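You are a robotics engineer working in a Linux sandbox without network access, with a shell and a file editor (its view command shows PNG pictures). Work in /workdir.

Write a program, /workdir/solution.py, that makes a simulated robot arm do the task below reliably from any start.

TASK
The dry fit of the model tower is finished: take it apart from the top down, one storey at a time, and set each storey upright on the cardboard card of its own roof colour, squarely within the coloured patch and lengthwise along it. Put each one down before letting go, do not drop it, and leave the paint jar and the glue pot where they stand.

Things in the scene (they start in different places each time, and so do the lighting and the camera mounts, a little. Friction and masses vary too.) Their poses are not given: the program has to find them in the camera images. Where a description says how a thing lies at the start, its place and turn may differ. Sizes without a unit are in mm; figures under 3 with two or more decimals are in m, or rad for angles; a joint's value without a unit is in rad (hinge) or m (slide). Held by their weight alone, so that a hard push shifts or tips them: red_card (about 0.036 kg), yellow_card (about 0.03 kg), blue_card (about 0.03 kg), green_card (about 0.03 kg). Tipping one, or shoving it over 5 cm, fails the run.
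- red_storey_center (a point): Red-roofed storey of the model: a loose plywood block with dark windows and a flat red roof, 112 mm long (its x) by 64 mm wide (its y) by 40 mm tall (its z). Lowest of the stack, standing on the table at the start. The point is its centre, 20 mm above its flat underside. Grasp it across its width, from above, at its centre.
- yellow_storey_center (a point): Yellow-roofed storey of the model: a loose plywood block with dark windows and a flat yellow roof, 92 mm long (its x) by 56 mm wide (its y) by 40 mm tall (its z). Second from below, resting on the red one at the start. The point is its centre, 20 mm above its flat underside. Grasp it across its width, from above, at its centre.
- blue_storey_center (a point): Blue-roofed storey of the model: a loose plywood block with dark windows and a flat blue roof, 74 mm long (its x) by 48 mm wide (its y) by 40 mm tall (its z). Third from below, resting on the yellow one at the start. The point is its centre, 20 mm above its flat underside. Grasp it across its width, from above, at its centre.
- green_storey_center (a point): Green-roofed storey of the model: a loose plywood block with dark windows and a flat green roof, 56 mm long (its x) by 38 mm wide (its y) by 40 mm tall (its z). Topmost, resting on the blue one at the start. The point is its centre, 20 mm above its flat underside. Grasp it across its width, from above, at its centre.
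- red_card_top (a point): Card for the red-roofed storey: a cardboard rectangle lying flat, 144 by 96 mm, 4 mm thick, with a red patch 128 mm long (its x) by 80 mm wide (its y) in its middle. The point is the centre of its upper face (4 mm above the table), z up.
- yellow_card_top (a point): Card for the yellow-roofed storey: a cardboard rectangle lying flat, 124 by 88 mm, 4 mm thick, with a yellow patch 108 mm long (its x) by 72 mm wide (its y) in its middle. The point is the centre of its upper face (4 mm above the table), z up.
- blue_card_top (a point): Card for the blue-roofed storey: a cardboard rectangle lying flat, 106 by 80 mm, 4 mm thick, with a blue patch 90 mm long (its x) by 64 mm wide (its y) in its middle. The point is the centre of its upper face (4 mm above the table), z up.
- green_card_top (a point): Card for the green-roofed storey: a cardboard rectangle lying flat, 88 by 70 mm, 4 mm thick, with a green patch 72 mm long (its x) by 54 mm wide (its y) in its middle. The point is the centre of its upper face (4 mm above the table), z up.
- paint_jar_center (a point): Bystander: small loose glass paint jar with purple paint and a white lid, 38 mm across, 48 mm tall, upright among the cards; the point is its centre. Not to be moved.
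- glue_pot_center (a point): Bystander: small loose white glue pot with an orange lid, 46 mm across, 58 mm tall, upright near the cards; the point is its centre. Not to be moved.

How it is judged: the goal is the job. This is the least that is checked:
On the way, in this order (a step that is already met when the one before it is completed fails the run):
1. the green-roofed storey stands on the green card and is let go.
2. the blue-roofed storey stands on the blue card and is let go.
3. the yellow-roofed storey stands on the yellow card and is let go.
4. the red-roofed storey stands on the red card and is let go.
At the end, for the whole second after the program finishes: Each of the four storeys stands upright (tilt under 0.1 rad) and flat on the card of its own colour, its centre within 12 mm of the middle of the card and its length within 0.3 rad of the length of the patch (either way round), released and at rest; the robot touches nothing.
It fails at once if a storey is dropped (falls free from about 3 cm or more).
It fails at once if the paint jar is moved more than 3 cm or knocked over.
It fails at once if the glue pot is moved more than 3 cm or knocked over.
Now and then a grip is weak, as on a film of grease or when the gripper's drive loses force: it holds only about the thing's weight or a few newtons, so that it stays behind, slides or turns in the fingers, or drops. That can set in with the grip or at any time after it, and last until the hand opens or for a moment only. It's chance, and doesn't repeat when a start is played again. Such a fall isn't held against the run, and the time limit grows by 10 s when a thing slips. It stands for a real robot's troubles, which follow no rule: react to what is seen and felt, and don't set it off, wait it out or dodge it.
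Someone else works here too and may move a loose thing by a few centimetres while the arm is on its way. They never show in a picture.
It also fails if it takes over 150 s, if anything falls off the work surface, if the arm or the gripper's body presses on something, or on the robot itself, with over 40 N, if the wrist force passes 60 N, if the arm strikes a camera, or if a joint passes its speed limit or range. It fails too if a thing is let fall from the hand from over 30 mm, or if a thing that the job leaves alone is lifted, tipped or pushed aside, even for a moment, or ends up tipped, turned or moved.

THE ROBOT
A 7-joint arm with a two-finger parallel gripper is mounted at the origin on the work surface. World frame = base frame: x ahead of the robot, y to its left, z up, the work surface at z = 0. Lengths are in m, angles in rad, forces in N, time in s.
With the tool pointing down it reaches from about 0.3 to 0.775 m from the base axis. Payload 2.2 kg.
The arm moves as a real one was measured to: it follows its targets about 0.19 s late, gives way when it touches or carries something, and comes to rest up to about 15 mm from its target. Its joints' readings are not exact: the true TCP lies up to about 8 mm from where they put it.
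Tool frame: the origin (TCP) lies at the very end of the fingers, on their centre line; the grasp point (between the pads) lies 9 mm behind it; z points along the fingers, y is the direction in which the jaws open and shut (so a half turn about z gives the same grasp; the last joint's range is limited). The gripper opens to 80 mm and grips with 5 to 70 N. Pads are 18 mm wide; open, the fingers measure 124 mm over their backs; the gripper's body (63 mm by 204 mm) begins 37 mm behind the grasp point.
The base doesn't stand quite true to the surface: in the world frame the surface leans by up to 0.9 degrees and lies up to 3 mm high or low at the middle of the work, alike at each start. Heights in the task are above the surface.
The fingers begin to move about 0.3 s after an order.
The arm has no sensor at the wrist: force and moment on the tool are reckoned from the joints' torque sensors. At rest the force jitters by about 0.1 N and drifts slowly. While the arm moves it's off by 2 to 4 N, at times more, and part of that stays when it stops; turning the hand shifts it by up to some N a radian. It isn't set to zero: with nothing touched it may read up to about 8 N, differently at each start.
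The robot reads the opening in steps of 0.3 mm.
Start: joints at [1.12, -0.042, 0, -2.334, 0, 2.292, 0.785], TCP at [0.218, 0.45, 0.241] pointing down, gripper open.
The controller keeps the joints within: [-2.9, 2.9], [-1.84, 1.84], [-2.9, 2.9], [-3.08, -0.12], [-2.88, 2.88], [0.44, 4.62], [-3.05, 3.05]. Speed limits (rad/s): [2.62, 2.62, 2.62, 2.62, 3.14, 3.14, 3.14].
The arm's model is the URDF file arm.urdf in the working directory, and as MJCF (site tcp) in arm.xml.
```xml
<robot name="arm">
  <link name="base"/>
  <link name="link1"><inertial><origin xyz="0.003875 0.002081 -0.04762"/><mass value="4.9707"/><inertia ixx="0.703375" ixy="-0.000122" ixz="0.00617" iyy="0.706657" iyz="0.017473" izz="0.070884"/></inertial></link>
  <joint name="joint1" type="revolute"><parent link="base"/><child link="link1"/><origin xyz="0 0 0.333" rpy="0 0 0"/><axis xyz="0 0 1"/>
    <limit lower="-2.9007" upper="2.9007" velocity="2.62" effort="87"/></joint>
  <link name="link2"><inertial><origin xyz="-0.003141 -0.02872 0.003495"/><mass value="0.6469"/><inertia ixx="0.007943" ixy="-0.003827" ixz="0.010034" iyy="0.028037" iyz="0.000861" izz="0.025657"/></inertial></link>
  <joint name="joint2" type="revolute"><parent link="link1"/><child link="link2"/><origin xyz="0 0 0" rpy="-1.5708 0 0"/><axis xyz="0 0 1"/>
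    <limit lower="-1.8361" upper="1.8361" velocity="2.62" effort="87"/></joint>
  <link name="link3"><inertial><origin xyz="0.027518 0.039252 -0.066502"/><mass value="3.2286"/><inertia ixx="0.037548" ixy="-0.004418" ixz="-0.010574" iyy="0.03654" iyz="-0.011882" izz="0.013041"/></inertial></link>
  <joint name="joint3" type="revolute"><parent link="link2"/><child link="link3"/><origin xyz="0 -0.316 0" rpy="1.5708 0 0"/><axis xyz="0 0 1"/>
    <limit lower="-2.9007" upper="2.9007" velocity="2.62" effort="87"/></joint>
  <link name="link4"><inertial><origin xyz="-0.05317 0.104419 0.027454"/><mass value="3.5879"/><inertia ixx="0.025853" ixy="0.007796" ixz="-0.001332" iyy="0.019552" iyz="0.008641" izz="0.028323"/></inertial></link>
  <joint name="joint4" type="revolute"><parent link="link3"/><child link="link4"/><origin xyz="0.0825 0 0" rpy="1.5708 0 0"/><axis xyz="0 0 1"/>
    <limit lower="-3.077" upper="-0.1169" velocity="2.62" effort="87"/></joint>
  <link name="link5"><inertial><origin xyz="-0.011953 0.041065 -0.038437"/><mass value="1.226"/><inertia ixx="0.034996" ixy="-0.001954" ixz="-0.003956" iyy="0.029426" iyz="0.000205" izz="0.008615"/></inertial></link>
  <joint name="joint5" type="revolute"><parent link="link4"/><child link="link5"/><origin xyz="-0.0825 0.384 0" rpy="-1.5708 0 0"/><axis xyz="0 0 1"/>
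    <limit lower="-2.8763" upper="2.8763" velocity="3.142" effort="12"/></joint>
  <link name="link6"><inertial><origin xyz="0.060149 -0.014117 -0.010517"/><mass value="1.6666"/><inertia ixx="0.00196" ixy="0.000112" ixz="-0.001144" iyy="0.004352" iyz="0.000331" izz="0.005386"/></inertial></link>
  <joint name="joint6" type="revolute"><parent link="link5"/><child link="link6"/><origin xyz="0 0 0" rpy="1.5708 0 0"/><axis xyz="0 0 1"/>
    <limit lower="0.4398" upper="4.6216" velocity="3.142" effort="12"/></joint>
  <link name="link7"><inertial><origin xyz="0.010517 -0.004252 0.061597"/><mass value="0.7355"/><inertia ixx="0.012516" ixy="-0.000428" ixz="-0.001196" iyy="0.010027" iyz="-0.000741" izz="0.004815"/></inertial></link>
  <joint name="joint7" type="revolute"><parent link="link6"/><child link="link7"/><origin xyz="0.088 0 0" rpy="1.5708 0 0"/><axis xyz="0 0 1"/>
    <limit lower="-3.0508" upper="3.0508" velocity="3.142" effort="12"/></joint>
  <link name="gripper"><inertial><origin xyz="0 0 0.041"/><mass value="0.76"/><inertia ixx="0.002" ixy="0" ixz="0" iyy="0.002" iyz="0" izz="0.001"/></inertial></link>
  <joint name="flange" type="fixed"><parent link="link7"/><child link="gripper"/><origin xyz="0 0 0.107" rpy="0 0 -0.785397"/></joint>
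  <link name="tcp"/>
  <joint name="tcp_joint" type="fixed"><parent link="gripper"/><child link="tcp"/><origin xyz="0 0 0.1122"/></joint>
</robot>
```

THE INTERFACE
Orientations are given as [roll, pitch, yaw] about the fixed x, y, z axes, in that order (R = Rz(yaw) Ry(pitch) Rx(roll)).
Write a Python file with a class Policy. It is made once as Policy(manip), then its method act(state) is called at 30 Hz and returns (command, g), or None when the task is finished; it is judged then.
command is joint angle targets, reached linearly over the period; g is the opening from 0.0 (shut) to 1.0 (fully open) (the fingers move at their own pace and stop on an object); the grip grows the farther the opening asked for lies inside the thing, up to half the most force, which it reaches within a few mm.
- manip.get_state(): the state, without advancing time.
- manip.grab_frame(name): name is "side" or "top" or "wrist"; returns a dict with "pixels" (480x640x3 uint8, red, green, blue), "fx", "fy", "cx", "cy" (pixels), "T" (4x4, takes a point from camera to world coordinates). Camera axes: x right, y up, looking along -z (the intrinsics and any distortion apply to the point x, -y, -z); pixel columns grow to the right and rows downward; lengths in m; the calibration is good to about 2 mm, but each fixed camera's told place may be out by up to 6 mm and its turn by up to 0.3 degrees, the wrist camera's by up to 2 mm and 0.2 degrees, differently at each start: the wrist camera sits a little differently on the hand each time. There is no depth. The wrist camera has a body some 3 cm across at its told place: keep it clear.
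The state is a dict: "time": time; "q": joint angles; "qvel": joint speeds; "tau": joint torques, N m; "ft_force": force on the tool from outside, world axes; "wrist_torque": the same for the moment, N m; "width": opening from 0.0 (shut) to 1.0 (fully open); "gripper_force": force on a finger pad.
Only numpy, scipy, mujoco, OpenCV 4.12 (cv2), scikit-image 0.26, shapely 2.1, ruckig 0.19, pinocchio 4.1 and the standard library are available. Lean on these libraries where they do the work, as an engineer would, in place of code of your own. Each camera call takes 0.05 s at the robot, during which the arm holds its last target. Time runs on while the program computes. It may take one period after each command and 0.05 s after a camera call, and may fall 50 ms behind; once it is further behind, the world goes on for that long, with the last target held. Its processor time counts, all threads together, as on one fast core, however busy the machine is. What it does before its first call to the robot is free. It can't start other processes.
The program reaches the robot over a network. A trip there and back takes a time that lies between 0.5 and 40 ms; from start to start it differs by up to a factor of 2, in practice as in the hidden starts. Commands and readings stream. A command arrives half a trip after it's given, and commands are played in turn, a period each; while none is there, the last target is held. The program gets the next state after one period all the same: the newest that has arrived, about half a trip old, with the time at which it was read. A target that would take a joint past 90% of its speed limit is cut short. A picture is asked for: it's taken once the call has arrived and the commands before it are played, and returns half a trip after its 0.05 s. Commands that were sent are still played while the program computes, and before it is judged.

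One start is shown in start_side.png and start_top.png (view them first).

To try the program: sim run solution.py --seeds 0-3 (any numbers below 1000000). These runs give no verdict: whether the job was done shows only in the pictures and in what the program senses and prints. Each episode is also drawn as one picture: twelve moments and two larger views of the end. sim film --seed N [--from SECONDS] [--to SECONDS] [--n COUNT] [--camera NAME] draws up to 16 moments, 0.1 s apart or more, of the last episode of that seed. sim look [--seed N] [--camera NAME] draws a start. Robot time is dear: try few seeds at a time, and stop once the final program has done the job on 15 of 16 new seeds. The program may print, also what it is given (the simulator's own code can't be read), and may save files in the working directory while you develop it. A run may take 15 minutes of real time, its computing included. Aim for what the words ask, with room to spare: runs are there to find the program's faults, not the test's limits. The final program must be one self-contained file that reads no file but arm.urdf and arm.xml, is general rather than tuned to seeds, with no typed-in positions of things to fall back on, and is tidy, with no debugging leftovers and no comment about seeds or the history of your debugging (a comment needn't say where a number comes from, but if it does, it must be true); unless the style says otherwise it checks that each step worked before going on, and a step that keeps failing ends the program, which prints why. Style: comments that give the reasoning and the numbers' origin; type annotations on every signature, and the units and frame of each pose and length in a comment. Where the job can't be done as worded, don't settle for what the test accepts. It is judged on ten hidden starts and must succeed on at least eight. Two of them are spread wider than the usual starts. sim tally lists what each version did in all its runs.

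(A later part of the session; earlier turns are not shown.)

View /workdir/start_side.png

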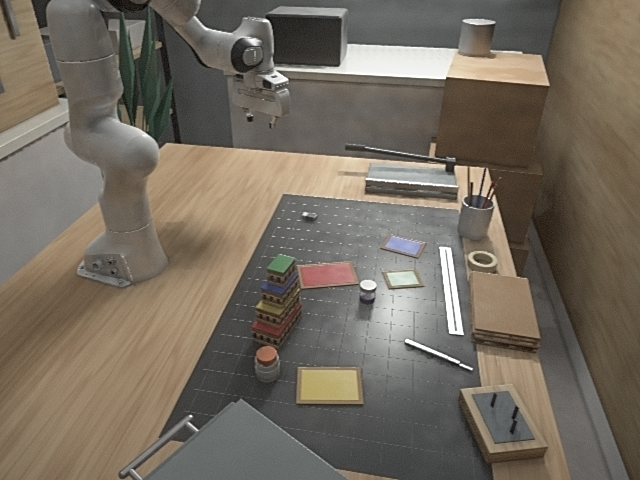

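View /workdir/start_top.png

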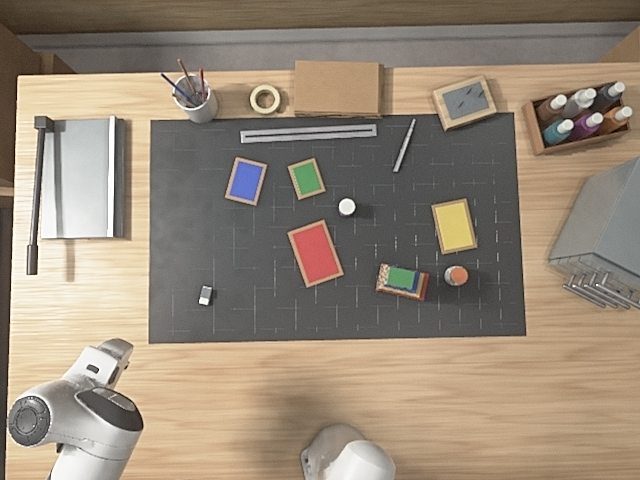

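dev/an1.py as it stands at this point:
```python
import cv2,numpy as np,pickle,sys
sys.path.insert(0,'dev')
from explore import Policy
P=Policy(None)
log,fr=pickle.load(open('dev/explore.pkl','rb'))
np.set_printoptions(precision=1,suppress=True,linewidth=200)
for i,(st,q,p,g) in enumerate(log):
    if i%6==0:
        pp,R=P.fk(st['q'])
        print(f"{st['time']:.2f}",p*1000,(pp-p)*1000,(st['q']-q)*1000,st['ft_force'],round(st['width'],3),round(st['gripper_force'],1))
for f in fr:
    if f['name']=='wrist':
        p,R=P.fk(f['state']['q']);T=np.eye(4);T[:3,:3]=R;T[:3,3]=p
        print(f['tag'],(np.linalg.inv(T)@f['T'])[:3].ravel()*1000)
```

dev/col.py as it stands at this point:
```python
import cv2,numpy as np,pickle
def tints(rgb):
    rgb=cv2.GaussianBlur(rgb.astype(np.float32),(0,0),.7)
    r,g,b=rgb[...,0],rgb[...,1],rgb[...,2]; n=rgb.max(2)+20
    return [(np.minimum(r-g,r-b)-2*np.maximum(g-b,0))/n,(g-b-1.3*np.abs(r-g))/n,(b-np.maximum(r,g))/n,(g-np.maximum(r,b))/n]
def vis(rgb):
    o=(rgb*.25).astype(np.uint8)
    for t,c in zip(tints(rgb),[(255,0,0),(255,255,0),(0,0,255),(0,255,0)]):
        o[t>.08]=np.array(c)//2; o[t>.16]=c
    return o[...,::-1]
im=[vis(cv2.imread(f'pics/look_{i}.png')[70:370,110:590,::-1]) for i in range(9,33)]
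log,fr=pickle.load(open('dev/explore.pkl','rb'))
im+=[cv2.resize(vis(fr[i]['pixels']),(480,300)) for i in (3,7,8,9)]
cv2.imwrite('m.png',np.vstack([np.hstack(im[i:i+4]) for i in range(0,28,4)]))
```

```bash
cd /workdir; cat > solution.py <<'EOF'
"""Take the model tower apart from the top and set each storey on the card of its colour.

The top camera gives the rough layout. Every grasp and every placement is then measured with
the wrist camera, so that the errors of the joint readings and of the fixed camera drop out.

Units are m, rad, N and s. "World" is the base frame as the joint readings give it. A *pose* is
a 4x4 matrix from a thing's frame to the world, unless another frame is named. A storey's frame
lies in the middle of its roof, a card's in the middle of its upper face; x runs lengthwise and
z up. A *hand* is [x, y, z, yaw, pitch]: the TCP in the world, the heading of the tool's x axis
(not wrapped, as it stands for the last joint's angle) and the turn about the jaws' axis, which
is zero with the fingers pointing down.
"""
from __future__ import annotations

import itertools
from dataclasses import dataclass
from typing import Any, Callable, Generator, Sequence

import cv2
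import mujoco
import numpy as np
import ruckig
import shapely
from scipy.ndimage import gaussian_filter1d, maximum_filter1d
from scipy.optimize import least_squares
from scipy.spatial.transform import Rotation

Array = np.ndarray
Steps = Generator[None, None, Any]  # yields once per control period

PERIOD = 1 / 30

# Sizes from the task, m.
STOREY_HEIGHT = 0.040
CARD_THICKNESS = 0.004
PATCH_MARGIN = 0.008  # by which a patch overlaps its storey on every side
FULL_OPENING = 0.080
FINGER_THICKNESS = 0.022  # (124 mm over the backs - 80 mm opening) / 2
BODY_SIZE = (0.063, 0.204)  # along the tool's x and y
BODY_RISE = 0.046  # above the TCP: 9 mm to the grasp point and 37 mm more
CAMERA_RADIUS = 0.015

# Heights, m.
# TCP below the roof. The pads cover the storey's centre with the grasp point 6 mm above it,
# which keeps the gripper's body over the glue pot (58 mm) even with the storey on the table.
GRASP_DEPTH = 0.023
FAR_LOOK = 0.075  # TCP over a roof: it stays in view when it is a few cm from where expected
NEAR_LOOK = 0.035  # TCP over a roof: the lowest from which all of the longest roof is in view
TEST_LIFT = 0.015  # shows whether the storey comes along, yet is no height to fall from
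CARRY_HEIGHT = 0.075  # underside over the table: clears the glue pot by 17 mm
HOVER = 0.012  # underside over the card for the last look

# A storey counts as seated well inside the task's 12 mm and 0.3 rad, so that it is on the patch.
SEATED_OFFSET = 0.006  # m
SEATED_TURN = 0.08  # rad

SQUEEZE = 0.012  # m asked for inside the storey: full grip, and the jaws close in if it is lost
CONTACT_FORCE = 3.5  # N; the reading wanders by 1 to 2 N in slow vertical moves
BUMP_FORCE = 9.0  # N; above the reading's error in any move, far below the limits
ATTEMPTS = 5  # per storey


class Setback(Exception):
    """A step did not work; the hand is empty and the storey can be tried again."""


class Failure(Exception):
    """The job cannot go on."""


# ---------------------------------------------------------------------------------- geometry

def make_pose(position: Sequence[float], yaw: float = 0.0, pitch: float = 0.0) -> Array:
    """Pose at `position` (m), turned by `pitch` about y and then by `yaw` about z (rad)."""
    pose = np.eye(4)
    pose[:3, :3] = Rotation.from_euler("yz", [pitch, yaw]).as_matrix()
    pose[:3, 3] = position
    return pose


def pose_grid(centre: Array, x: Sequence[float] = (0,), y: Sequence[float] = (0,),
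              z: Sequence[float] = (0,), yaw: Sequence[float] = (0,),
              pitch: Sequence[float] = (0,)) -> Array:
    """All poses (n, 4, 4) that differ from `centre` by these m and rad in its own frame."""
    shifts = np.stack(np.meshgrid(x, y, z), -1).reshape(-1, 3)
    turns = Rotation.from_euler("yz", list(itertools.product(pitch, yaw))).as_matrix()
    poses = np.tile(np.eye(4), (len(shifts), len(turns), 1, 1))
    poses[:, :, :3, :3] = turns
    poses[:, :, :3, 3] = shifts[:, None]
    return centre @ poses.reshape(-1, 4, 4)


def span(reach: float, step: float) -> Array:
    """Even steps from -reach to reach that include zero."""
    count = round(reach / step)
    return np.arange(-count, count + 1) * step


def transform(pose: Array, points: Array) -> Array:
    """Points (..., 3; m) taken from the frame of `pose` to its parent."""
    return points @ pose[:3, :3].T + pose[:3, 3]


def yaw_of(pose: Array) -> float:
    """Heading (rad) of the pose's x axis, taken from its y axis so that pitch has no effect."""
    return float(np.arctan2(-pose[0, 1], pose[1, 1]))


def pitch_of(pose: Array) -> float:
    """Turn (rad) about the pose's own y axis."""
    return float(np.arctan2(-pose[2, 0], pose[2, 2]))


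def half_turn_wrap(angle: float) -> float:
    """The angle (rad) brought within a quarter turn of zero, for things alike either way round."""
    return (angle + np.pi / 2) % np.pi - np.pi / 2


def hand_pose(hand: Array) -> Array:
    """World pose of the *upright tool frame*: the tool frame with y and z reversed."""
    return make_pose(hand[:3], hand[3], hand[4])


def raised(hand: Array, height: float) -> Array:
    """The hand moved up by `height` (m)."""
    return hand + [0, 0, height, 0, 0]


def box_corners(low: Sequence[float], high: Sequence[float]) -> Array:
    """The corners (8, 3; m) of a box along the axes."""
    return np.array(list(itertools.product(*zip(low, high))))


@dataclass(frozen=True)
class Prism:
    """An upright solid: its outline on the table and the heights it fills (m, world)."""
    outline: shapely.Geometry
    bottom: float
    top: float

    @classmethod
    def around(cls, points: Array) -> Prism:
        """The prism that encloses points (n, 3; m, world)."""
        return cls(shapely.MultiPoint(points[:, :2]).convex_hull,
                   points[:, 2].min(), points[:, 2].max())

    def gap(self, other: Prism) -> float:
        """Free room (m) between the two, sideways or in height; negative where they overlap."""
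        sideways = self.outline.distance(other.outline)
        if sideways == 0:
            sideways = -np.sqrt(self.outline.intersection(other.outline).area)
        return max(sideways, self.bottom - other.top, other.bottom - self.top)


UPRIGHT = np.diag([1.0, -1.0, -1.0, 1.0])  # between the tool frame and the upright tool frame


# ------------------------------------------------------------------------------------ vision

# How strongly a pixel shows a colour: differences of channels, which white glare leaves alone,
# formed so that wood, cardboard, the mat and the other colours come out near or below zero.
TINTS: dict[str, Callable[[Array, Array, Array], Array]] = {
    "red": lambda r, g, b: np.minimum(r - g, r - b) - 2 * np.maximum(g - b, 0),
    "yellow": lambda r, g, b: g - b - 1.3 * np.abs(r - g),
    "blue": lambda r, g, b: b - np.maximum(r, g),
    "green": lambda r, g, b: g - np.maximum(r, b),
    "orange": lambda r, g, b: np.minimum(1.5 * (r - g) - 1.3 * (g - b), 3 * (g - b)),
    "white": lambda r, g, b: np.minimum(np.minimum(r, g), b) - 2 * np.abs(r - b) - 110,
}
FAINT_TINT = 0.07  # share of a pixel's brightness below which it does not show the colour
CLEAR_TINT = 0.15  # about what is left of a paint's 0.35 to 0.55 under strong glare


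@dataclass(frozen=True)
class Face:
    """A flat coloured shape in the xy plane of its own frame; points in m."""
    colour: str
    rim: Array  # (n, 3) along its edge
    normals: Array  # (n, 3) outward at those points
    inside: Array  # (m, 3) spread over it

    @classmethod
    def rectangle(cls, colour: str, length: float, width: float) -> Face:
        """A rectangle with a rim point every 2 mm."""
        half = np.array([length, width, 0]) / 2
        rim, normals = [], []
        for axis, sign in itertools.product((0, 1), (1, -1)):
            normal, along = sign * np.eye(3)[axis], np.eye(3)[1 - axis]
            for step in span(half[1 - axis] - 0.0025, 0.002):
                rim.append(normal * half + step * along)
                normals.append(normal)
        grid = itertools.product(np.linspace(-0.85, 0.85, 7), np.linspace(-0.8, 0.8, 4), [0])
        return cls(colour, np.array(rim), np.array(normals), np.array(list(grid)) * half)

    @classmethod
    def disc(cls, colour: str, radius: float) -> Face:
        """A round lid."""
        angles = np.linspace(0, 2 * np.pi, 48, endpoint=False)
        normals = np.c_[np.cos(angles), np.sin(angles), np.zeros_like(angles)]
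        inside = np.vstack([share * radius * normals[::6] for share in (0.3, 0.7)])
        return cls(colour, radius * normals, normals, inside)


class View:
    """One picture with its calibration, and a mask of the pixels that something hides."""

    def __init__(self, frame: dict[str, Any]) -> None:
        self.pose = np.array(frame["T"])  # camera to world
        self.rgb = cv2.GaussianBlur(frame["pixels"].astype(np.float32), (0, 0), 0.7)
        lens = np.array([[frame["fx"], 0, -frame["cx"]], [0, -frame["fy"], -frame["cy"]],
                         [0, 0, -1.0]])
        self.matrix = lens @ np.linalg.inv(self.pose)[:3]  # world (m) to pixels, homogeneous
        self.hidden = np.ones(self.rgb.shape[:2], np.uint8)
        self.hidden[3:-12, 3:-3] = 0  # the wrist picture's last rows show the gripper's body

    def project(self, points: Array) -> Array:
        """Pixels (..., 2) of points (..., 3; m, world)."""
        image = points @ self.matrix[:, :3].T + self.matrix[:, 3]
        return image[..., :2] / np.maximum(image[..., 2:], 0.005)

    def on_plane(self, pixels: Array, height: float) -> Array:
        """Points (n, 3; m, world) at z = `height` that pixels (n, 2) show."""
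        rays = np.c_[pixels, np.ones(len(pixels))] @ np.linalg.inv(self.matrix[:, :3]).T
        eye = self.pose[:3, 3]
        return eye + rays * (height - eye[2]) / rays[:, 2:]

    def hide(self, corners: Array) -> None:
        """Disregard what lies behind the convex solid with these corners (m, world)."""
        hull = cv2.convexHull(np.rint(self.project(corners)).astype(np.int32))
        cv2.fillConvexPoly(self.hidden, hull, 1)

    def tint(self, colour: str) -> Array:
        """Per pixel, the strength of a colour as a share of the brightness; NaN where hidden."""
        r, g, b = cv2.split(self.rgb)
        tint = TINTS[colour](r, g, b) / (np.maximum(np.maximum(r, g), b) + 20)
        return np.where(self.hidden, np.nan, np.maximum(tint, 0)).astype(np.float32)

    def best_pose(self, face: Face, poses: Array) -> tuple[Array, float]:
        """The candidate that fits best, and its score: the share of the rim at which the colour
        is seen to end, less the share of the inside that is seen not to have the colour."""
        tint = self.tint(face.colour)

        def read(some: Array, points: Array) -> Array:
            cameras = (self.matrix @ some).astype(np.float32)
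            u, v, depth = np.moveaxis(cameras @ np.c_[points, np.ones(len(points))].T
                                      .astype(np.float32), 1, 0)
            columns = np.clip(u / depth + 0.5, 0, tint.shape[1] - 1).astype(np.int32)
            rows = np.clip(v / depth + 0.5, 0, tint.shape[0] - 1).astype(np.int32)
            return tint[rows, columns]

        # Most candidates are ruled out by a few points, which saves most of the work.
        likely = (read(poses, face.inside[::5]) < FAINT_TINT).sum(1) <= 1
        if not likely.any():
            return poses[0], 0.0
        poses = poses[likely]
        inside = read(poses, face.inside)
        level = np.nansum(inside, 1) / np.maximum(np.isfinite(inside).sum(1), 1)
        level = np.maximum(level, CLEAR_TINT)[:, None]
        # The edge may lie 3 mm to either side, which bridges the steps between candidates.
        rim, band = face.rim[::3], 0.003 * face.normals[::3]
        drop = (read(poses, rim - band) - read(poses, rim + band)) / level
        scores = np.nan_to_num(np.clip(drop, 0, 1)).mean(1) - (inside < 0.4 * level).mean(1)
        return poses[scores.argmax()], float(scores.max())

    def edges(self, tint: Array, face: Face, pose: Array, reach: float
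              ) -> tuple[Array, Array, Array, Array]:
        """Look across the rim, `reach` (m) each way, for the place where the colour ends.
        Per rim point: that pixel, the rim's normal in the picture, in view?, edge found?"""
        pixels = self.project(transform(pose, face.rim))
        along = np.cross([0, 0, 1], face.normals) * 0.001
        tangents = self.project(transform(pose, face.rim + along)) - pixels
        per_mm = np.linalg.norm(tangents, axis=1, keepdims=True)
        normals = tangents[:, ::-1] * [-1, 1] / per_mm
        offsets = span(max(reach * 1000 * float(np.median(per_mm)), 2) + 2, 0.5)  # pixels
        lines = (pixels[:, None] + offsets[:, None] * normals[:, None]).astype(np.float32)
        profile = cv2.remap(tint, lines, None, cv2.INTER_LINEAR, borderMode=cv2.BORDER_REPLICATE)
        colours = cv2.remap(self.rgb, lines, None, cv2.INTER_LINEAR)
        # The tint tells which edge is meant; the sharper full colour tells just where it is.
        drop = np.nan_to_num(profile[:, :-8] - profile[:, 8:])
        peak = drop.argmax(1) + 4
        near = np.abs(np.arange(1, len(offsets) - 1) - peak[:, None]) <= 4
        weight = (np.linalg.norm(colours[:, 2:] - colours[:, :-2], axis=2) * near) ** 3 + 1e-6
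        offset = weight @ offsets[1:-1] / weight.sum(1)
        middle = len(offsets) // 2
        in_view = np.isfinite(profile[:, middle - 4:middle + 5]).all(1)
        level = np.nan_to_num(profile[np.arange(len(peak)), peak - 4])
        found = in_view & (drop.max(1) > np.maximum(0.35 * level, 0.7 * FAINT_TINT))
        return pixels + offset[:, None] * normals, normals, in_view, found

    def refine(self, face: Face, guess: Array, slack: Sequence[float]) -> Array | None:
        """Fit a rectangle's pose to its edges; None unless they bear it out. `slack` is how far
        x, y, z (m), pitch and yaw (rad) in the frame of `guess` may plausibly be off."""
        tint = self.tint(face.colour)

        def pose_at(change: Array) -> Array:
            x, y, z, pitch, yaw = change * slack
            return guess @ make_pose([x, y, z], yaw, pitch)

        def misses(change: Array) -> Array:  # pixels
            rim = self.project(transform(pose_at(change), face.rim))
            return ((rim - pixels) * normals).sum(1)

        change = np.zeros(5)
        for reach in (0.005, 0.002):
            pixels, normals, in_view, found = self.edges(tint, face, pose_at(change), reach)
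            if found.sum() < 10:
                return None
            change = least_squares(lambda c: np.r_[misses(c)[found], c], change, loss="soft_l1",
                                   f_scale=0.5, max_nfev=12, ftol=1e-4).x
        agree = found & (np.abs(misses(change)) < 1.5)
        at_end = face.normals[:, 0] != 0
        # An end fixes x and a side fixes y. An edge against the same colour cannot be seen,
        # so no more than half of what is in view is asked for.
        if min(agree[at_end].sum(), agree[~at_end].sum()) < 4 or agree.sum() < 0.5 * in_view.sum():
            return None
        return pose_at(change)

    def locate(self, face: Face, poses: Array, slack: Sequence[float]) -> Array | None:
        """World pose of a rectangle: the best of the candidates, fitted to its edges."""
        guess, score = self.best_pose(face, poses)
        return self.refine(face, guess, slack) if score > 0.1 else None

    def search(self, face: Face, height: float, yaws: Sequence[float]) -> tuple[Array, float]:
        """Best world pose and score of a level face at z = `height`, anywhere in reach."""
        rows, columns = np.nonzero(self.tint(face.colour) > FAINT_TINT)
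        points = self.on_plane(np.c_[columns, rows], height)
        cells = np.unique(np.rint(points[:, :2] / 0.003), axis=0) * 0.003
        # The arm reaches from 0.3 to 0.775 m; this leaves out the clutter beyond.
        cells = cells[(np.abs(np.linalg.norm(cells, axis=1) - 0.54) < 0.28) & (cells[:, 0] > 0.1)]
        if not len(cells):
            return np.eye(4), 0.0
        poses = np.tile(pose_grid(make_pose([0, 0, height]), yaw=yaws), (len(cells), 1, 1, 1))
        poses[:, :, :2, 3] = cells[:, None]
        return self.best_pose(face, poses.reshape(-1, 4, 4))


ANY_YAW = np.arange(0, np.pi, 0.07)  # rad; a step moves the longest rim's end by 2 mm at worst
# Slack for View.refine: x, y, z (m), pitch, yaw (rad).
HEIGHT_KNOWN = (0.01, 0.01, 0.0003, 0.001, 0.1)
HEIGHT_FREE = (0.01, 0.01, 0.005, 0.001, 0.1)
IN_JAWS = (0.005, 0.002, 0.005, 0.1, 0.005)  # the pads leave x, z and pitch free


# ------------------------------------------------------------------------------------- scene

class Storey:
    """A storey with its card, and what is known of where they are."""

    def __init__(self, colour: str, length: float, width: float) -> None:
        self.colour, self.length, self.width = colour, length, width  # m
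        self.roof = Face.rectangle(colour, length, width)
        self.patch = Face.rectangle(colour, length + 2 * PATCH_MARGIN, width + 2 * PATCH_MARGIN)
        self.pose = np.eye(4)  # world
        self.card = np.eye(4)  # world
        self.in_tower = True

    def corners(self, pose: Array, margin: float = 0.0) -> Array:
        """The block's corners (8, 3; m, world) at `pose`, grown by `margin` (m)."""
        high = np.array([self.length / 2, self.width / 2, 0]) + margin
        return transform(pose, box_corners(-high - [0, 0, STOREY_HEIGHT], high))

    def seat(self) -> Array:
        """World pose of the storey when it stands in the middle of its card."""
        return self.card @ make_pose([0, 0, STOREY_HEIGHT])

    def seating_error(self) -> tuple[float, float]:
        """Distance (m) and turn (rad) between the storey and its seat."""
        return (float(np.linalg.norm(self.pose[:2, 3] - self.card[:2, 3])),
                abs(half_turn_wrap(yaw_of(self.pose) - yaw_of(self.card))))


# Name, colour of the lid, radius and height (m).
BYSTANDERS = (("paint jar", "white", 0.019, 0.048), ("glue pot", "orange", 0.023, 0.058))


# --------------------------------------------------------------------------------------- arm

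class Arm:
    """Kinematics, and a servo that makes the soft arm come to rest where it is asked to.

    The arm acts like a spring to its targets, in the joints and at the tool, against dry
    friction. The numbers were fitted to a logged run. Offsetting the targets by most of the
    friction leaves little error and, unlike plain feedback, is stable despite the delay.
    """
    JOINT_STIFFNESS = np.array([53, 40, 66, 33, 46, 33, 13.0])  # N m / rad
    TOOL_STIFFNESS = np.array([420, 420, 420, 20, 20, 20.0])  # N / m and N m / rad
    FRICTION = np.array([1.38, 1.17, 0.61, 0.66, 0.98, 1.10, 0.41])  # N m
    SAG = np.array([-0.14, 1.22, -0.2, -1.08, 0.03, -0.31, 0.03])  # N m of unbalanced load

    def __init__(self) -> None:
        self.model = mujoco.MjModel.from_xml_path("arm.xml")
        self.data = mujoco.MjData(self.model)
        self.goal = np.zeros(7)  # joints, rad
        self.trim = np.zeros(7)  # N m, built up at rest against what friction is left
        self.still = 0.0  # s for which the goal has not changed

    def forward(self, q: Array) -> tuple[Array, Array]:
        """World pose of the upright tool frame, and the TCP's Jacobian, for joints q (rad)."""
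        self.data.qpos[:] = q
        mujoco.mj_kinematics(self.model, self.data)
        mujoco.mj_comPos(self.model, self.data)
        pose, jacobian = np.eye(4), np.zeros((6, 7))
        pose[:3, :3] = self.data.site_xmat[0].reshape(3, 3)
        pose[:3, 3] = self.data.site_xpos[0]
        mujoco.mj_jacSite(self.model, self.data, jacobian[:3], jacobian[3:], 0)
        return pose @ UPRIGHT, jacobian

    def aim(self, pose: Array) -> None:
        """Set the goal to the nearby joints that give this world pose, with joint 3 near zero."""
        q = self.goal.copy()
        for _ in range(4):
            now, jacobian = self.forward(q)
            turn = Rotation.from_matrix(pose[:3, :3] @ now[:3, :3].T).as_rotvec()
            rows = np.vstack([jacobian, 0.05 * np.eye(7)[2]])
            error = np.r_[pose[:3, 3] - now[:3, 3], turn, -0.05 * q[2]]
            q += np.linalg.solve(rows.T @ rows + 1e-4 * np.eye(7), rows.T @ error)
        low, high = self.model.jnt_range.T
        self.goal = np.clip(q, low + 0.08, high - 0.08)
        self.still = 0.0

    def command(self, state: dict[str, Any], trimming: bool) -> Array:
        """Joint targets (rad) for this period."""
        q, speed = np.asarray(state["q"]), np.asarray(state["qvel"])
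        error = self.goal - q - 0.1 * speed  # as it will be when the command takes effect
        self.still += PERIOD
        if trimming and self.still > 0.27:  # once the arm has had time to catch up
            push = np.clip(error / 0.003, -1, 1) * (np.abs(speed) < 0.01)
            self.trim = np.clip(self.trim + 0.9 * PERIOD * self.FRICTION * push,
                                -1.5 * self.FRICTION, 1.5 * self.FRICTION)
        elif self.still <= 0.27:
            self.trim *= 0.97
        jacobian = self.forward(q)[1]
        stiffness = np.diag(self.JOINT_STIFFNESS) + jacobian.T * self.TOOL_STIFFNESS @ jacobian
        torque = 0.8 * self.FRICTION * np.clip(error / 0.0015, -1, 1) + self.trim - self.SAG
        return self.goal + np.linalg.solve(stiffness, torque)


def last_joint(position: Array, yaw: float) -> float:
    """Angle (rad) of joint 7 with the tool pointing down at a position (m, world) and yaw."""
    return float(np.pi / 4 + np.arctan2(position[1], position[0]) - yaw)


def usable_yaws(pose: Array) -> list[float]:
    """The hand's yaws (rad) that lie along a thing at `pose` and leave joint 7 some room."""
    yaws = half_turn_wrap(yaw_of(pose)) + np.pi * np.array([-1, 0, 1])
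    return [float(yaw) for yaw in yaws if abs(last_joint(pose[:3, 3], yaw)) < 2.7]


def timed(length: float, speed: float, acceleration: float) -> list[float]:
    """Distances (m) covered after each period of a smooth move from rest to rest."""
    if length < 1e-5:
        return [length]
    request = ruckig.InputParameter(1)
    request.current_position, request.target_position = [0.0], [length]
    request.max_velocity, request.max_acceleration = [speed], [acceleration]
    request.max_jerk = [6 * acceleration]
    trajectory = ruckig.Trajectory(1)
    ruckig.Ruckig(1).calculate(request, trajectory)
    times = np.arange(PERIOD, trajectory.duration + PERIOD, PERIOD)
    return [trajectory.at_time(min(time, trajectory.duration))[0][0] for time in times]


def route(start: Array, end: Array, radius: float, obstacles: list[Prism]) -> Array:
    """A smooth way (n, 2; m, world) between two points that stays in reach and, where it can,
    keeps a load of this `radius` (m) from passing over things that it might fall on."""
    t = np.linspace(0, 1, 60)[:, None]
    chord = end - start
    aside = np.array([-chord[1], chord[0]])
    bends = np.array(list(itertools.product(span(0.75, 0.15), repeat=2)))[:, :, None, None]
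    bulge = 3 * t * (1 - t) * ((1 - t) * bends[:, 0] + t * bends[:, 1])  # cubic Bezier curves
    ways = start + t * chord + bulge * aside
    rate = np.ones(ways.shape[:2])  # cost per metre
    points = shapely.points(ways)
    for obstacle in obstacles:
        rate += 4 * np.clip(1 - (shapely.distance(obstacle.outline, points) - radius) / 0.03, 0, 2)
    # Clutter stands around the work: go no farther out than 0.68 m, or sideways than 0.3 m,
    # unless an end of the way lies there.
    reach, side = np.linalg.norm(ways, axis=2), np.abs(ways[..., 1])
    ends = np.array([0, -1])
    rate += 500 * np.maximum(reach - max(0.68, reach[0, ends].max()), 0)
    rate += 500 * np.maximum(min(0.36, reach[0, ends].min()) - reach, 0)
    rate += 500 * np.maximum(side - max(0.3, side[0, ends].max()), 0)
    cost = (rate[:, 1:] * np.linalg.norm(np.diff(ways, axis=1), axis=2)).sum(1)
    return ways[cost.argmin()]


# ------------------------------------------------------------------------------------ policy

class Policy:
    """The job is written as a generator that yields once per control period."""

    def __init__(self, manip: Any) -> None:
        self.manip = manip
        self.arm = Arm()
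        self.storeys = [Storey("green", 0.056, 0.038), Storey("blue", 0.074, 0.048),
                        Storey("yellow", 0.092, 0.056), Storey("red", 0.112, 0.064)]
        self.bystanders: list[Prism] = []
        self.floor = 0.0  # z of the table (m, world) where it was last measured
        self.state: dict[str, Any] = {}
        self.hand = np.zeros(5)  # where the hand is asked to be
        self.opening = FULL_OPENING  # m asked for
        self.mount = np.eye(4)  # the wrist camera in the upright tool frame
        self.held: Storey | None = None
        self.grip = np.eye(4)  # the held storey in the upright tool frame
        self.touching = False  # in contact the servo must not push on toward its goal
        self.steps = self.job()

    def act(self, state: dict[str, Any]) -> tuple[Array, float] | None:
        """Joint targets (rad) and opening (0 to 1) for this period; None when finished."""
        self.state = state
        try:
            next(self.steps)
        except StopIteration:
            return None
        except Failure as failure:
            self.report(f"stopped: {failure}")
            return None
        return self.arm.command(state, not self.touching), self.opening / FULL_OPENING

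    def report(self, text: str) -> None:
        """Print a line with the time."""
        print(f"{self.state['time']:6.1f} s  {text}")

    # -- sensing

    def tool(self) -> Array:
        """World pose of the upright tool frame as the joints read now."""
        return self.arm.forward(self.state["q"])[0]

    def gap(self) -> float:
        """The jaws' opening (m) as it reads now."""
        return self.state["width"] * FULL_OPENING

    def look(self) -> tuple[View, Array]:
        """A wrist picture with the fingers masked, and the upright tool frame's pose in it."""
        view = View(self.manip.grab_frame("wrist"))
        tool = view.pose @ np.linalg.inv(self.mount)
        for side in (1, -1):
            inner = self.gap() / 2 - 0.002
            tip = box_corners([-0.013, inner, -0.002], [0.013, inner + 0.018, 0.02])
            root = box_corners([-0.014, inner, 0.02], [0.014, inner + 0.03, BODY_RISE])
            view.hide(transform(tool, np.vstack([tip, root]) * [1, side, 1]))
        return view, tool

    def survey(self) -> None:
        """Find the cards, the tower and the bystanders in the top picture."""
        view = View(self.manip.grab_frame("top"))
        for storey in self.storeys:
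            storey.card = self.find_anywhere(view, storey.patch, CARD_THICKNESS, "card")
        top = self.find_anywhere(view, self.storeys[0].roof, 4 * STOREY_HEIGHT, "roof")
        self.update(self.storeys[0], top)
        self.bystanders = []
        for name, colour, radius, height in BYSTANDERS:
            lid, score = view.search(Face.disc(colour, 0.02), height, [0])
            if score < 0.4:
                self.report(f"the {name} was not seen; loads are carried high enough to clear it")
                continue
            self.bystanders.append(Prism(shapely.Point(lid[:2, 3]).buffer(radius, 4), 0, height))

    def find_anywhere(self, view: View, face: Face, height: float, name: str) -> Array:
        """World pose of a level rectangle at z = `height` (m) that has to be in the picture."""
        guess, score = view.search(face, height, ANY_YAW)
        if score < 0.3:
            raise Failure(f"the {face.colour} {name} is not to be seen")
        pose = view.refine(face, guess, HEIGHT_KNOWN)
        return guess if pose is None else pose

    def update(self, storey: Storey, pose: Array) -> None:
        """Note a storey's world pose; those still under it in the tower go with it."""
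        storey.pose = pose
        if storey.in_tower:
            for level, lower in enumerate(self.storeys[self.storeys.index(storey):]):
                lower.pose = pose @ make_pose([0, 0, -level * STOREY_HEIGHT])
            self.floor = self.storeys[-1].pose[2, 3] - STOREY_HEIGHT

    def see_card(self, view: View, storey: Storey, standing: Array, reach: float,
                 slack: Sequence[float]) -> bool:
        """Measure a card within `reach` (m) of where it was, past its storey at pose `standing`."""
        view.hide(storey.corners(standing, 0.0015))
        steps = span(reach, 0.003)
        turns = span(min(0.56, 12 * reach), 0.07)
        card = view.locate(storey.patch, pose_grid(storey.card, steps, steps, yaw=turns), slack)
        if card is not None:
            storey.card = make_pose(card[:3, 3], yaw_of(card))
        return card is not None

    def see_grip(self, view: View, tool: Array, storey: Storey) -> bool:
        """Measure how the storey lies in the jaws, where it may have slid or turned."""
        pose = view.refine(storey.roof, tool @ self.grip, IN_JAWS)
        if pose is None:
            middle = tool @ make_pose([0, self.grip[1, 3], 0.014])
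            pose = view.locate(storey.roof, pose_grid(
                middle, x=span(0.02, 0.002), z=span(0.02, 0.002), pitch=span(0.7, 0.05)), IN_JAWS)
        if pose is not None:
            self.grip = np.linalg.inv(tool) @ pose
        return pose is not None

    def obstacles(self, storey: Storey) -> list[Prism]:
        """Everything standing on the table but this storey."""
        blocks = [Prism.around(other.corners(other.pose))
                  for other in self.storeys if other is not storey]
        return blocks + [Prism(pot.outline, self.floor, self.floor + pot.top)
                         for pot in self.bystanders]

    def clearance(self, hand: Array, storey: Storey) -> float:
        """Least room (m) between other things and the hand, with jaws open around this storey."""
        x, y = np.array(BODY_SIZE) / 2
        backs = self.wide(storey) / 2 + FINGER_THICKNESS
        eye = self.mount[:3, 3]
        parts = [box_corners([-x, -y, BODY_RISE], [x, y, 0.15]),
                 box_corners([-0.01, -backs, 0], [0.01, backs, BODY_RISE]),
                 box_corners(eye - CAMERA_RADIUS, eye + CAMERA_RADIUS)]
        pose = hand_pose(hand)
        return min(Prism.around(transform(pose, part)).gap(obstacle)
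                   for part in parts for obstacle in self.obstacles(storey))

    @staticmethod
    def wide(storey: Storey) -> float:
        """The opening (m) with which to go around a storey."""
        return min(FULL_OPENING, storey.width + 0.022)

    # -- moving

    def tick(self) -> Steps:
        """Let one period pass, and notice if the load has gone."""
        yield
        if self.held and self.gap() < self.held.width - 0.005:
            storey, self.held = self.held, None
            storey.in_tower = False
            place = (self.tool() @ self.grip)[:2, 3]
            storey.pose = make_pose([*place, self.floor + STOREY_HEIGHT], self.hand[3])
            raise Setback("it slipped out of the jaws")

    def wait(self, duration: float) -> Steps:
        """Hold still for `duration` (s)."""
        for _ in range(round(duration / PERIOD)):
            yield from self.tick()

    def aim(self, hand: Array) -> None:
        """Ask for the hand to be here."""
        self.hand = np.array(hand)
        self.arm.aim(hand_pose(hand))

    def halt(self) -> None:
        """Ask for the hand to stay at the height it has reached."""
        self.aim(raised(self.hand, self.tool()[2, 3] - self.hand[2]))

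    def follow(self, hands: Array, speed: float, acceleration: float = 0.9,
               stop: Callable[[], bool] | None = None) -> Steps:
        """Move through hands (n, 5) at `speed` (m/s); returns True if `stop` ended it early."""
        hands = np.vstack([self.hand, hands])
        steps = np.diff(hands, axis=0) * [1, 1, 1, 0.25, 0.3]  # m that a rad counts for
        along = np.r_[0, np.cumsum(np.linalg.norm(steps, axis=1))]
        for distance in timed(along[-1], speed, acceleration):
            self.aim(np.array([np.interp(distance, along, column) for column in hands.T]))
            yield from self.tick()
            if stop and stop():
                return True
        return False

    def settle(self, tolerance: float = 0.0015, stop: Callable[[], bool] | None = None) -> Steps:
        """Wait until the hand rests within `tolerance` (m); returns True if `stop` ended it."""
        for count in range(45):
            yield from self.tick()
            if stop and stop():
                return True
            error = np.linalg.norm(self.tool()[:3, 3] - self.hand[:3])
            if count >= 5 and error < tolerance and np.abs(self.state["qvel"]).max() < 0.025:
                break
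        return False

    def move(self, hand: Array, speed: float = 0.2, tolerance: float = 0.003) -> Steps:
        """Go straight to `hand` and come to rest there."""
        yield from self.follow(hand, speed)
        yield from self.settle(tolerance)

    def pushed_up(self, force: float) -> Callable[[], bool]:
        """A test for whether the upward force on the tool has grown by `force` (N) since now."""
        before = self.state["ft_force"][2]
        return lambda: self.state["ft_force"][2] - before > force

    def descend(self, hand: Array, speed: float) -> Steps:
        """Go straight down to `hand`; returns False, having stopped, if something is in the way."""
        bump = self.pushed_up(BUMP_FORCE)
        if (yield from self.follow(hand, speed, 0.5, bump)) or (yield from self.settle(stop=bump)):
            self.halt()
            return False
        return True

    def travel(self, end: Array, storey: Storey) -> Steps:
        """Go to hand `end` by a safe way, with or without this storey in the jaws."""
        obstacles = self.obstacles(storey)
        if self.held:
            radius = np.hypot(storey.length, storey.width) / 2
            hang = self.tool()[2, 3] - storey.corners(self.tool() @ self.grip)[:, 2].min()
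            way = route(self.hand[:2], end[:2], radius, obstacles)
        else:
            radius, hang = 0.07, 0.01
            obstacles.append(Prism.around(storey.corners(storey.pose)))
            way = route(self.hand[:2], end[:2], radius, [])
        # Stay high enough for what is near the way, with 3 cm to the side for the arm's lag.
        lowest = np.full(len(way), self.floor + CARRY_HEIGHT + hang)
        for obstacle in obstacles:
            near = shapely.distance(obstacle.outline, shapely.points(way)) < radius + 0.03
            lowest[near] = np.maximum(lowest[near], obstacle.top + TEST_LIFT + hang)
        hands = np.linspace(self.hand, end, len(way))
        hands[:, :2] = way
        heights = lowest if self.held else np.maximum(lowest, hands[:, 2])
        pace = max(np.linalg.norm(np.diff(way, axis=0), axis=1).mean(), 0.001)  # m per point
        heights = maximum_filter1d(heights, 2 * round(0.02 / pace) + 1, mode="nearest")
        hands[:, 2] = gaussian_filter1d(heights, 0.015 / pace, mode="nearest")
        if hands[0, 2] > self.hand[2] + 0.004:
            yield from self.follow(hands[0], 0.2)
        else:
            hands[:, 2] += (self.hand[2] - hands[0, 2]) * np.linspace(1, 0, len(way))
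        hands[:, 2] += max(end[2] - hands[-1, 2], 0) * np.linspace(0, 1, len(way))
        yield from self.follow(hands, 0.3 if self.held else 0.45, 0.6 if self.held else 0.9)
        yield from self.move(end, tolerance=0.005)

    # -- the job

    def job(self) -> Steps:
        """Deliver the storeys from the top down, then make sure that all are still in place."""
        tool = self.tool()
        self.arm.goal = np.array(self.state["q"])
        self.hand = np.r_[tool[:3, 3], yaw_of(tool), 0.0]
        self.mount = np.linalg.inv(tool) @ self.manip.grab_frame("wrist")["T"]
        self.survey()
        for storey in self.storeys:
            yield from self.deliver(storey)
        yield from self.move(raised(self.hand, 0.05))
        self.report("all four storeys stand on their cards")

    def deliver(self, storey: Storey) -> Steps:
        """Bring a storey to its card, as often as it takes to see it standing there."""
        for attempt in range(ATTEMPTS + 1):
            try:
                yield from self.approach(storey)
                offset, turn = storey.seating_error()
                if offset < SEATED_OFFSET and turn < SEATED_TURN:
                    self.report(f"{storey.colour} is seated, off by {offset * 1000:.1f} mm"
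                                f" and {turn:.3f} rad")
                    return
                if attempt < ATTEMPTS:
                    yield from self.pick(storey)
                    yield from self.carry(storey)
                    yield from self.place(storey)
            except Setback as setback:
                self.report(f"{storey.colour}: {setback}")
                self.touching = False
                yield from self.settle(0.005)
        raise Failure(f"the {storey.colour} storey is not on its card after {ATTEMPTS} attempts")

    def over(self, pose: Array, yaw: float, height: float) -> Array:
        """The hand `height` (m) over a roof at `pose`, lined up with it as near `yaw` as can be."""
        return np.r_[pose[:3, 3] + [0, 0, height], yaw + half_turn_wrap(yaw_of(pose) - yaw), 0.0]

    def choose_yaw(self, storey: Storey, pose: Array, wanted: float) -> float:
        """The way round (yaw, rad) to hold a storey at `pose`: with room for the camera, and
        otherwise with the least turning from `wanted`."""
        def cost(yaw: float) -> float:
            room = self.clearance(self.over(pose, yaw, -GRASP_DEPTH), storey)
            return abs(yaw - wanted) + 400 * max(0.02 - room, 0)
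        return min(usable_yaws(pose), key=cost)

    def see_roof(self, storey: Storey, reach: float, depth: float) -> bool:
        """Measure a standing storey within `reach` sideways and `depth` in height (m) of where
        it was, and its card too if it stands on it."""
        view, _ = self.look()
        steps = span(reach, 0.003)
        poses = pose_grid(storey.pose, steps, steps, span(depth, 0.007),
                          span(min(0.56, 12 * reach), 0.07))
        pose = view.locate(storey.roof, poses, HEIGHT_FREE)
        if pose is None:
            return False
        self.update(storey, make_pose(pose[:3, 3], yaw_of(pose)))
        if not storey.in_tower and storey.seating_error()[0] < 0.04:
            self.see_card(view, storey, storey.pose, 0.012, HEIGHT_KNOWN)
        return True

    def approach(self, storey: Storey) -> Steps:
        """Bring the open hand just over a storey, lined up with it, and measure it from there."""
        if np.linalg.norm(self.hand[:2] - storey.pose[:2, 3]) > 0.02:
            wanted = (self.hand[3] + half_turn_wrap(yaw_of(storey.card))) / 2
            yaw = self.choose_yaw(storey, storey.pose, wanted)
            self.opening = self.wide(storey)
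            yield from self.travel(self.over(storey.pose, yaw, FAR_LOOK), storey)
            if not self.see_roof(storey, 0.045, 0.007):
                yield from self.seek(storey)
        for _ in range(4):
            yield from self.move(self.over(storey.pose, self.hand[3], NEAR_LOOK))
            if not self.see_roof(storey, 0.009, 0):
                yield from self.seek(storey)
            elif np.linalg.norm(self.hand[:2] - storey.pose[:2, 3]) < 0.008:
                return
        raise Setback("its roof could not be measured")

    def seek(self, storey: Storey) -> Steps:
        """Look from higher up for a storey that is not where it was thought to be."""
        self.report(f"{storey.colour}: looking for it")
        height = storey.pose[2, 3]
        yield from self.move(np.r_[self.hand[:2], max(height + 0.12, 0.22), self.hand[3], 0])
        view, _ = self.look()
        guess, score = view.search(storey.roof, height, ANY_YAW)
        pose = view.refine(storey.roof, guess, HEIGHT_FREE) if score > 0.3 else None
        if pose is None:
            raise Setback("it is not to be seen")
        self.update(storey, make_pose(pose[:3, 3], yaw_of(pose)))
        yaw = self.choose_yaw(storey, storey.pose, self.hand[3])
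        yield from self.travel(self.over(storey.pose, yaw, FAR_LOOK), storey)

    def pick(self, storey: Storey) -> Steps:
        """Grasp the storey under the hand and lift it a little, checking that it comes along."""
        grasp = self.over(storey.pose, self.hand[3], -GRASP_DEPTH)
        self.opening = self.wide(storey)
        yield from self.move(raised(grasp, GRASP_DEPTH + 0.012), 0.1, 0.002)
        if not (yield from self.descend(grasp, 0.07)):
            yield from self.move(raised(grasp, GRASP_DEPTH + NEAR_LOOK))
            raise Setback("the fingers met something on the way down")
        self.touching = True
        self.opening = storey.width - SQUEEZE
        yield from self.jaws_at_rest()
        if abs(self.gap() - storey.width) > 0.004:
            gap = self.gap()
            yield from self.release(storey)
            raise Setback(f"the jaws closed to {gap * 1000:.0f} mm")
        self.held = storey
        self.grip = np.linalg.inv(self.tool()) @ self.aligned(storey.pose)
        self.grip = make_pose([self.grip[0, 3], 0, self.grip[2, 3]])
        self.see_grip(*self.look(), storey)
        before, rest = self.grip, self.tool() @ self.grip
        self.touching = False
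        yield from self.move(raised(self.hand, TEST_LIFT), 0.06)
        seen = self.see_grip(*self.look(), storey)
        change = np.linalg.inv(before) @ self.grip
        if not seen or abs(change[2, 3]) > 0.003 or abs(pitch_of(change)) > 0.08:
            yield from self.touch_down(storey, rest)
            yield from self.release(storey)
            raise Setback("it slid in the jaws on lifting")

    def aligned(self, pose: Array) -> Array:
        """A level world pose, turned half round if need be to point the way the hand does."""
        hand = self.over(pose, self.hand[3], 0)
        return make_pose(hand[:3], hand[3])

    def hand_for(self, pose: Array, yaw: float) -> Array:
        """The hand, near `yaw` (rad), that puts the held storey at a level world pose."""
        level = self.over(pose, yaw, 0)
        tool = make_pose(level[:3], level[3]) @ np.linalg.inv(self.grip)
        return np.r_[tool[:3, 3], yaw + half_turn_wrap(yaw_of(tool) - yaw), pitch_of(tool)]

    def carry(self, storey: Storey) -> Steps:
        """Take the held storey to its card and measure the card past it."""
        storey.card[2, 3] = self.floor + CARD_THICKNESS
        yaw = self.choose_yaw(storey, storey.seat(), self.hand[3])
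        # The load hides what is under it; held back a little, it shows the card's outer end.
        for back in (0.02, 0.06, -0.02, 0.1):
            end = raised(self.hand_for(storey.seat(), yaw), CARRY_HEIGHT - CARD_THICKNESS)
            end[:2] -= back * np.array([np.cos(yaw), np.sin(yaw)])
            yield from self.travel(end, storey)
            storey.in_tower = False
            view, tool = self.look()
            self.see_grip(view, tool, storey)
            if self.see_card(view, storey, tool @ self.grip, 0.048, HEIGHT_FREE):
                self.floor = storey.card[2, 3] - CARD_THICKNESS
                return
        raise Failure(f"the {storey.colour} card is not to be seen from above it")

    def roomiest_seat(self, storey: Storey) -> Array:
        """World pose for the storey on its card: the middle, unless the hand would graze
        something there and a small shift within the patch gives it room."""
        def cost(pose: Array) -> float:
            room = self.clearance(self.hand_for(pose, self.hand[3]), storey)
            return 3 * max(0.004 - room, 0) + np.linalg.norm(pose[:3, 3] - storey.seat()[:3, 3])
        if cost(storey.seat()) == 0:
            return storey.seat()
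        return min(pose_grid(storey.seat(), span(0.003, 0.003), span(0.004, 0.002)), key=cost)

    def place(self, storey: Storey) -> Steps:
        """Lower the held storey to its card, check the aim from close by, set it down, let go."""
        for _ in range(3):
            hover = raised(self.hand_for(self.roomiest_seat(storey), self.hand[3]), HOVER)
            yield from self.follow(np.r_[hover[:2], self.hand[2], hover[3:]], 0.2)
            if (yield from self.descend(hover, 0.12)):
                view, tool = self.look()
                self.see_grip(view, tool, storey)
                if self.see_card(view, storey, tool @ self.grip, 0.006, HEIGHT_KNOWN):
                    break
            self.report(f"{storey.colour}: the card is not as expected, looking again")
            yield from self.carry(storey)
        else:
            raise Failure(f"the {storey.colour} storey cannot be brought down to its card")
        seat = self.roomiest_seat(storey)
        yield from self.touch_down(storey, seat)
        yield from self.release(storey)

    def touch_down(self, storey: Storey, pose: Array) -> Steps:
        """Lower the held storey onto what is under world pose `pose` until it bears on it."""
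        down = self.hand_for(pose, self.hand[3])
        yield from self.move(np.r_[down[:2], max(self.hand[2], down[2] + 0.004), down[3:]],
                             0.05, 0.001)
        felt = self.pushed_up(CONTACT_FORCE)
        # A weak grip lets the storey ride up in the jaws unfelt, so the depth ends it too.
        def landed() -> bool:
            return felt() or self.tool()[2, 3] < down[2] - 0.005
        self.touching = True
        yield from self.follow(raised(down, -0.015), 0.018, 0.3, landed)
        self.halt()
        storey.pose = make_pose((self.tool() @ self.grip)[:3, 3], yaw_of(pose))

    def jaws_at_rest(self) -> Steps:
        """Wait until the fingers have answered the last order and stopped."""
        yield from self.wait(0.4)  # they start about 0.3 s late
        for _ in range(12):
            before = self.gap()
            yield from self.wait(0.1)
            if abs(self.gap() - before) < 0.0005:
                return

    def release(self, storey: Storey) -> Steps:
        """Open the jaws and draw them straight up, clear of the storey."""
        self.held = None
        self.opening = self.wide(storey)
        yield from self.jaws_at_rest()
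        if self.gap() < self.opening - 0.004:
            raise Failure("the jaws do not open")
        self.touching = False
        yield from self.follow(raised(self.hand, GRASP_DEPTH + NEAR_LOOK), 0.15)
EOF
cat > dev/offline.py <<'EOF'
import sys,pickle,time,numpy as np,cv2
sys.path.insert(0,'.')
from solution import *
log,fr=pickle.load(open('dev/explore.pkl','rb'))
np.set_printoptions(precision=1,suppress=True,linewidth=200)
class M:
    def grab_frame(s,n): return s.f
m=M();P=Policy(m);P.state=fr[0]['state']; P.mount=np.linalg.inv(P.tool())@fr[2]['T']
m.f=fr[0];t=time.time();P.survey();print(time.time()-t)
for s in P.storeys: print(s.colour,s.card[:3,3]*1000,round(yaw_of(s.card),3),s.pose[:3,3]*1000,round(yaw_of(s.pose),3))
print([b.outline.centroid for b in P.bystanders])
g=P.storeys[0]
for i in (3,6,7,8):
    m.f=fr[i];P.state=fr[i]['state'];t=time.time();ok=P.see_roof(g,.045,.007);print(fr[i]['tag'],ok,g.pose[:3,3]*1000,round(yaw_of(g.pose),3),time.time()-t)
b=P.storeys[1]
for i in (9,10,11):
    m.f=fr[i];P.state=fr[i]['state'];t=time.time();v,tool=P.look();ok=P.see_card(v,b,g.pose,.048,HEIGHT_FREE);print(fr[i]['tag'],ok,b.card[:3,3]*1000,round(yaw_of(b.card),3),time.time()-t)
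    im=fr[i]['pixels'][...,::-1].copy(); im[v.hidden>0,2]=160; cv2.imwrite(f'dev/h{i}.png',im)
cv2.imwrite('m.png',np.hstack([cv2.imread(f'dev/h{i}.png') for i in (10,11)]))
ims=[]
for i in list(range(1,7))+list(range(9,33)):
    m.f=dict(fr[0]);m.f['pixels']=cv2.imread(f'pics/look_{i}.png')[...,::-1].copy()
    P=Policy(m);P.state=fr[0]['state']; P.mount=np.linalg.inv(P.tool())@fr[2]['T'];P.survey()
    v=View(m.f); im=m.f['pixels'][...,::-1].copy()
    sc=[v.search(s.patch,.004,ANY_YAW)[1] for s in P.storeys]+[v.search(P.storeys[0].roof,.16,ANY_YAW)[1]]+[v.search(Face.disc(c,.02),h,[0])[1] for _,c,r,h in BYSTANDERS]
    for f,p in [(s.patch,s.card) for s in P.storeys]+[(P.storeys[0].roof,P.storeys[0].pose)]:
        for u in v.project(transform(p,f.rim)): im[int(u[1]+.5),int(u[0]+.5)]=(255,0,255)
    for b in P.bystanders: cv2.circle(im,tuple(int(x) for x in v.project(np.r_[b.outline.centroid.coords[0],b.top])),12,(255,255,0),1)
    ims.append(im[70:370,110:590]); cl=[]
    for s in P.storeys:
        c1=max(P.clearance(P.over(s.pose,y,-GRASP_DEPTH),s) for y in usable_yaws(s.pose))
        y=P.choose_yaw(s,s.seat(),0)
        cl+=[c1,P.clearance(P.over(s.seat(),y,-GRASP_DEPTH),s)]; s.pose=s.seat()
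    print(i,np.array(sc)*100,np.array(cl)*1000)
cv2.imwrite('m2.png',np.vstack([np.hstack(ims[i:i+4]) for i in range(0,28,4)]))
EOF
python dev/offline.py
```

```text
0.49762701988220215
green [437.5 -18.7   4. ] 3.078 [ 489.6 -203.1  160. ] 2.027
blue [571.5 338.3   4. ] 2.88 [ 489.6 -203.1  120. ] 2.027
yellow [427.4 183.5   4. ] 2.74 [ 489.6 -203.1   80. ] 2.027
red [658.3  39.9   4. ] 0.182 [ 489.6 -203.1   40. ] 2.027
[<POINT (0.543 -0.006)>, <POINT (0.381 0.303)>]
t32 True [ 486.9 -209.8  165.5] 2.026 0.04433846473693848
t25 True [ 486.7 -208.6  164.9] 2.027 0.042873382568359375
t20 True [ 486.5 -207.8  164.6] 2.027 0.04466652870178223
t25r True [ 487.2 -210.2  166.1] 2.022 0.04943490028381348
c25 True [573.4 333.3   5.1] 2.888 0.029343605041503906
c12 True [571.5 334.2   5.7] 2.89 0.03849291801452637
c12h True [571.5 334.2   5.7] 2.89 0.028509140014648438
1 [60.  60.8 50.1 49.9 63.1 89.9 55.5] [ 17.  -37.6  17.  296.2  13.   27.    1.9  89.7]
2 [63.2 64.2 46.1 50.  61.1 88.1 49.2] [17.  19.  17.  62.2 17.  84.  81.  67.5]
3 [63.6 73.1 47.7 54.3 62.4 96.  54. ] [ 17.   50.4  17.  110.4  17.   19.   19.   30.6]
4 [63.1 61.9 45.4 55.9 65.  88.2 56.2] [ 17.  121.   17.   50.3  17.   19.   67.4  23. ]
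5 [63.3 64.4 42.9 54.8 71.3 88.1 50.1] [17.  42.7 17.   2.3 17.  19.  80.1 75. ]
6 [66.2 71.7 38.3 56.7 65.6 91.8 47.7] [ 17.   15.   17.   40.1  17.   78.  130.2  36. ]
9 [61.1 65.  47.2 53.3 61.5 85.6 47.4] [ 17.  -41.8  17.   39.   13.1  19.5 -15.4  55.9]
10 [57.6 60.8 49.5 50.9 68.6 92.7 51.7] [ 17.  -53.   17.  166.4  13.   61.  -27.   59. ]
11 [60.9 71.2 48.6 52.8 62.6 95.5 49.8] [ 17.   50.4  17.  117.5  17.   23.1  63.8 151.2]
12 [66.1 66.  47.1 53.5 64.1 88.4 44.9] [17.   9.  17.  68.5 17.  67.  58.4 57.1]
13 [70.7 70.6 49.2 56.8 63.5 91.3 48.8] [ 17.   52.3  17.  271.1  17.   23.   15.   23. ]
14 [65.5 64.7 46.4 53.3 65.4 83.8 44.2] [ 17.  -38.5  17.   78.5  13.   24.3  -3.2  24. ]
15 [55.8 60.  45.5 53.8 68.1 91.4 53. ] [ 17.  -53.   17.   34.6   4.8  85.3 -27.   22.9]
16 [67.6 71.6 44.6 60.5 70.5 73.5 48.8] [ 17.  232.6  17.   52.6  17.   79.   15.   37.1]
17 [62.1 68.3 47.  50.9 58.7 93.  49. ] [ 17.   27.   17.  175.2  17.   58.1  84.8  39.8]
18 [60.5 63.9 45.5 52.  68.5 88.6 46.6] [ 17.  268.3  17.   29.4  17.   87.1  33.7  23. ]
19 [59.3 69.  47.9 51.  71.8 92.5 50.8] [ 17.   46.1  17.  136.1   9.   87.    4.4  51.7]
20 [63.  70.6 48.3 54.7 58.3 93.6 48. ] [ 17.  -53.   17.  119.5  13.    9.  -27.  134.2]
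21 [66.8 76.5 48.  56.6 66.5 78.7 46.3] [17.  47.  17.  59.1 11.8 71.2 10.9 27.1]
22 [62.3 62.5 48.5 53.8 62.6 92.5 58.7] [ 17.  -46.8  17.  119.4  13.   23.  -23.8  73.9]
23 [57.6 62.7 54.3 55.6 67.5 94.6 51. ] [ 17.  -38.2  17.  109.   13.   64.3  -1.3  23. ]
24 [57.  66.4 44.7 49.2 67.4 90.1 46.1] [ 17.  -49.9  17.  110.2  13.   19.  -27.   53.1]
25 [57.5 67.4 47.7 52.3 67.2 83.9 49.6] [ 17.    9.   17.   45.5  17.   63.  218.4 116.9]
26 [58.8 65.4 53.5 54.  65.4 94.2 45.4] [ 17.  -45.   17.   60.7  13.   26.9 -21.1  83.3]
27 [61.1 61.8 42.3 53.3 78.3 91.2 56.6] [17.  19.  17.  10.9 17.  40.8 15.5 22.9]
28 [69.3 69.5 38.6 57.  63.9 94.6 57.9] [ 17.  208.1  17.   37.4  17.   48.4  15.   75.2]
29 [64.7 68.4 42.8 55.4 64.6 97.1 45. ] [ 17.   42.8  17.  128.2  17.   47.    5.  132.1]
30 [55.9 62.6 51.8 54.2 65.5 92.  56.1] [ 17.  -51.1  17.   67.1  13.1  52.  -23.4  30.5]
31 [64.1 68.7 47.4 58.7 64.3 95.2 43.5] [ 17.  299.2  17.    8.9  17.   42.6  12.9  85.7]
32 [65.7 75.9 50.7 63.6 72.4 93.1 57.8] [ 17.  125.1  17.  278.5  17.   80.9  61.5  16.8]
```

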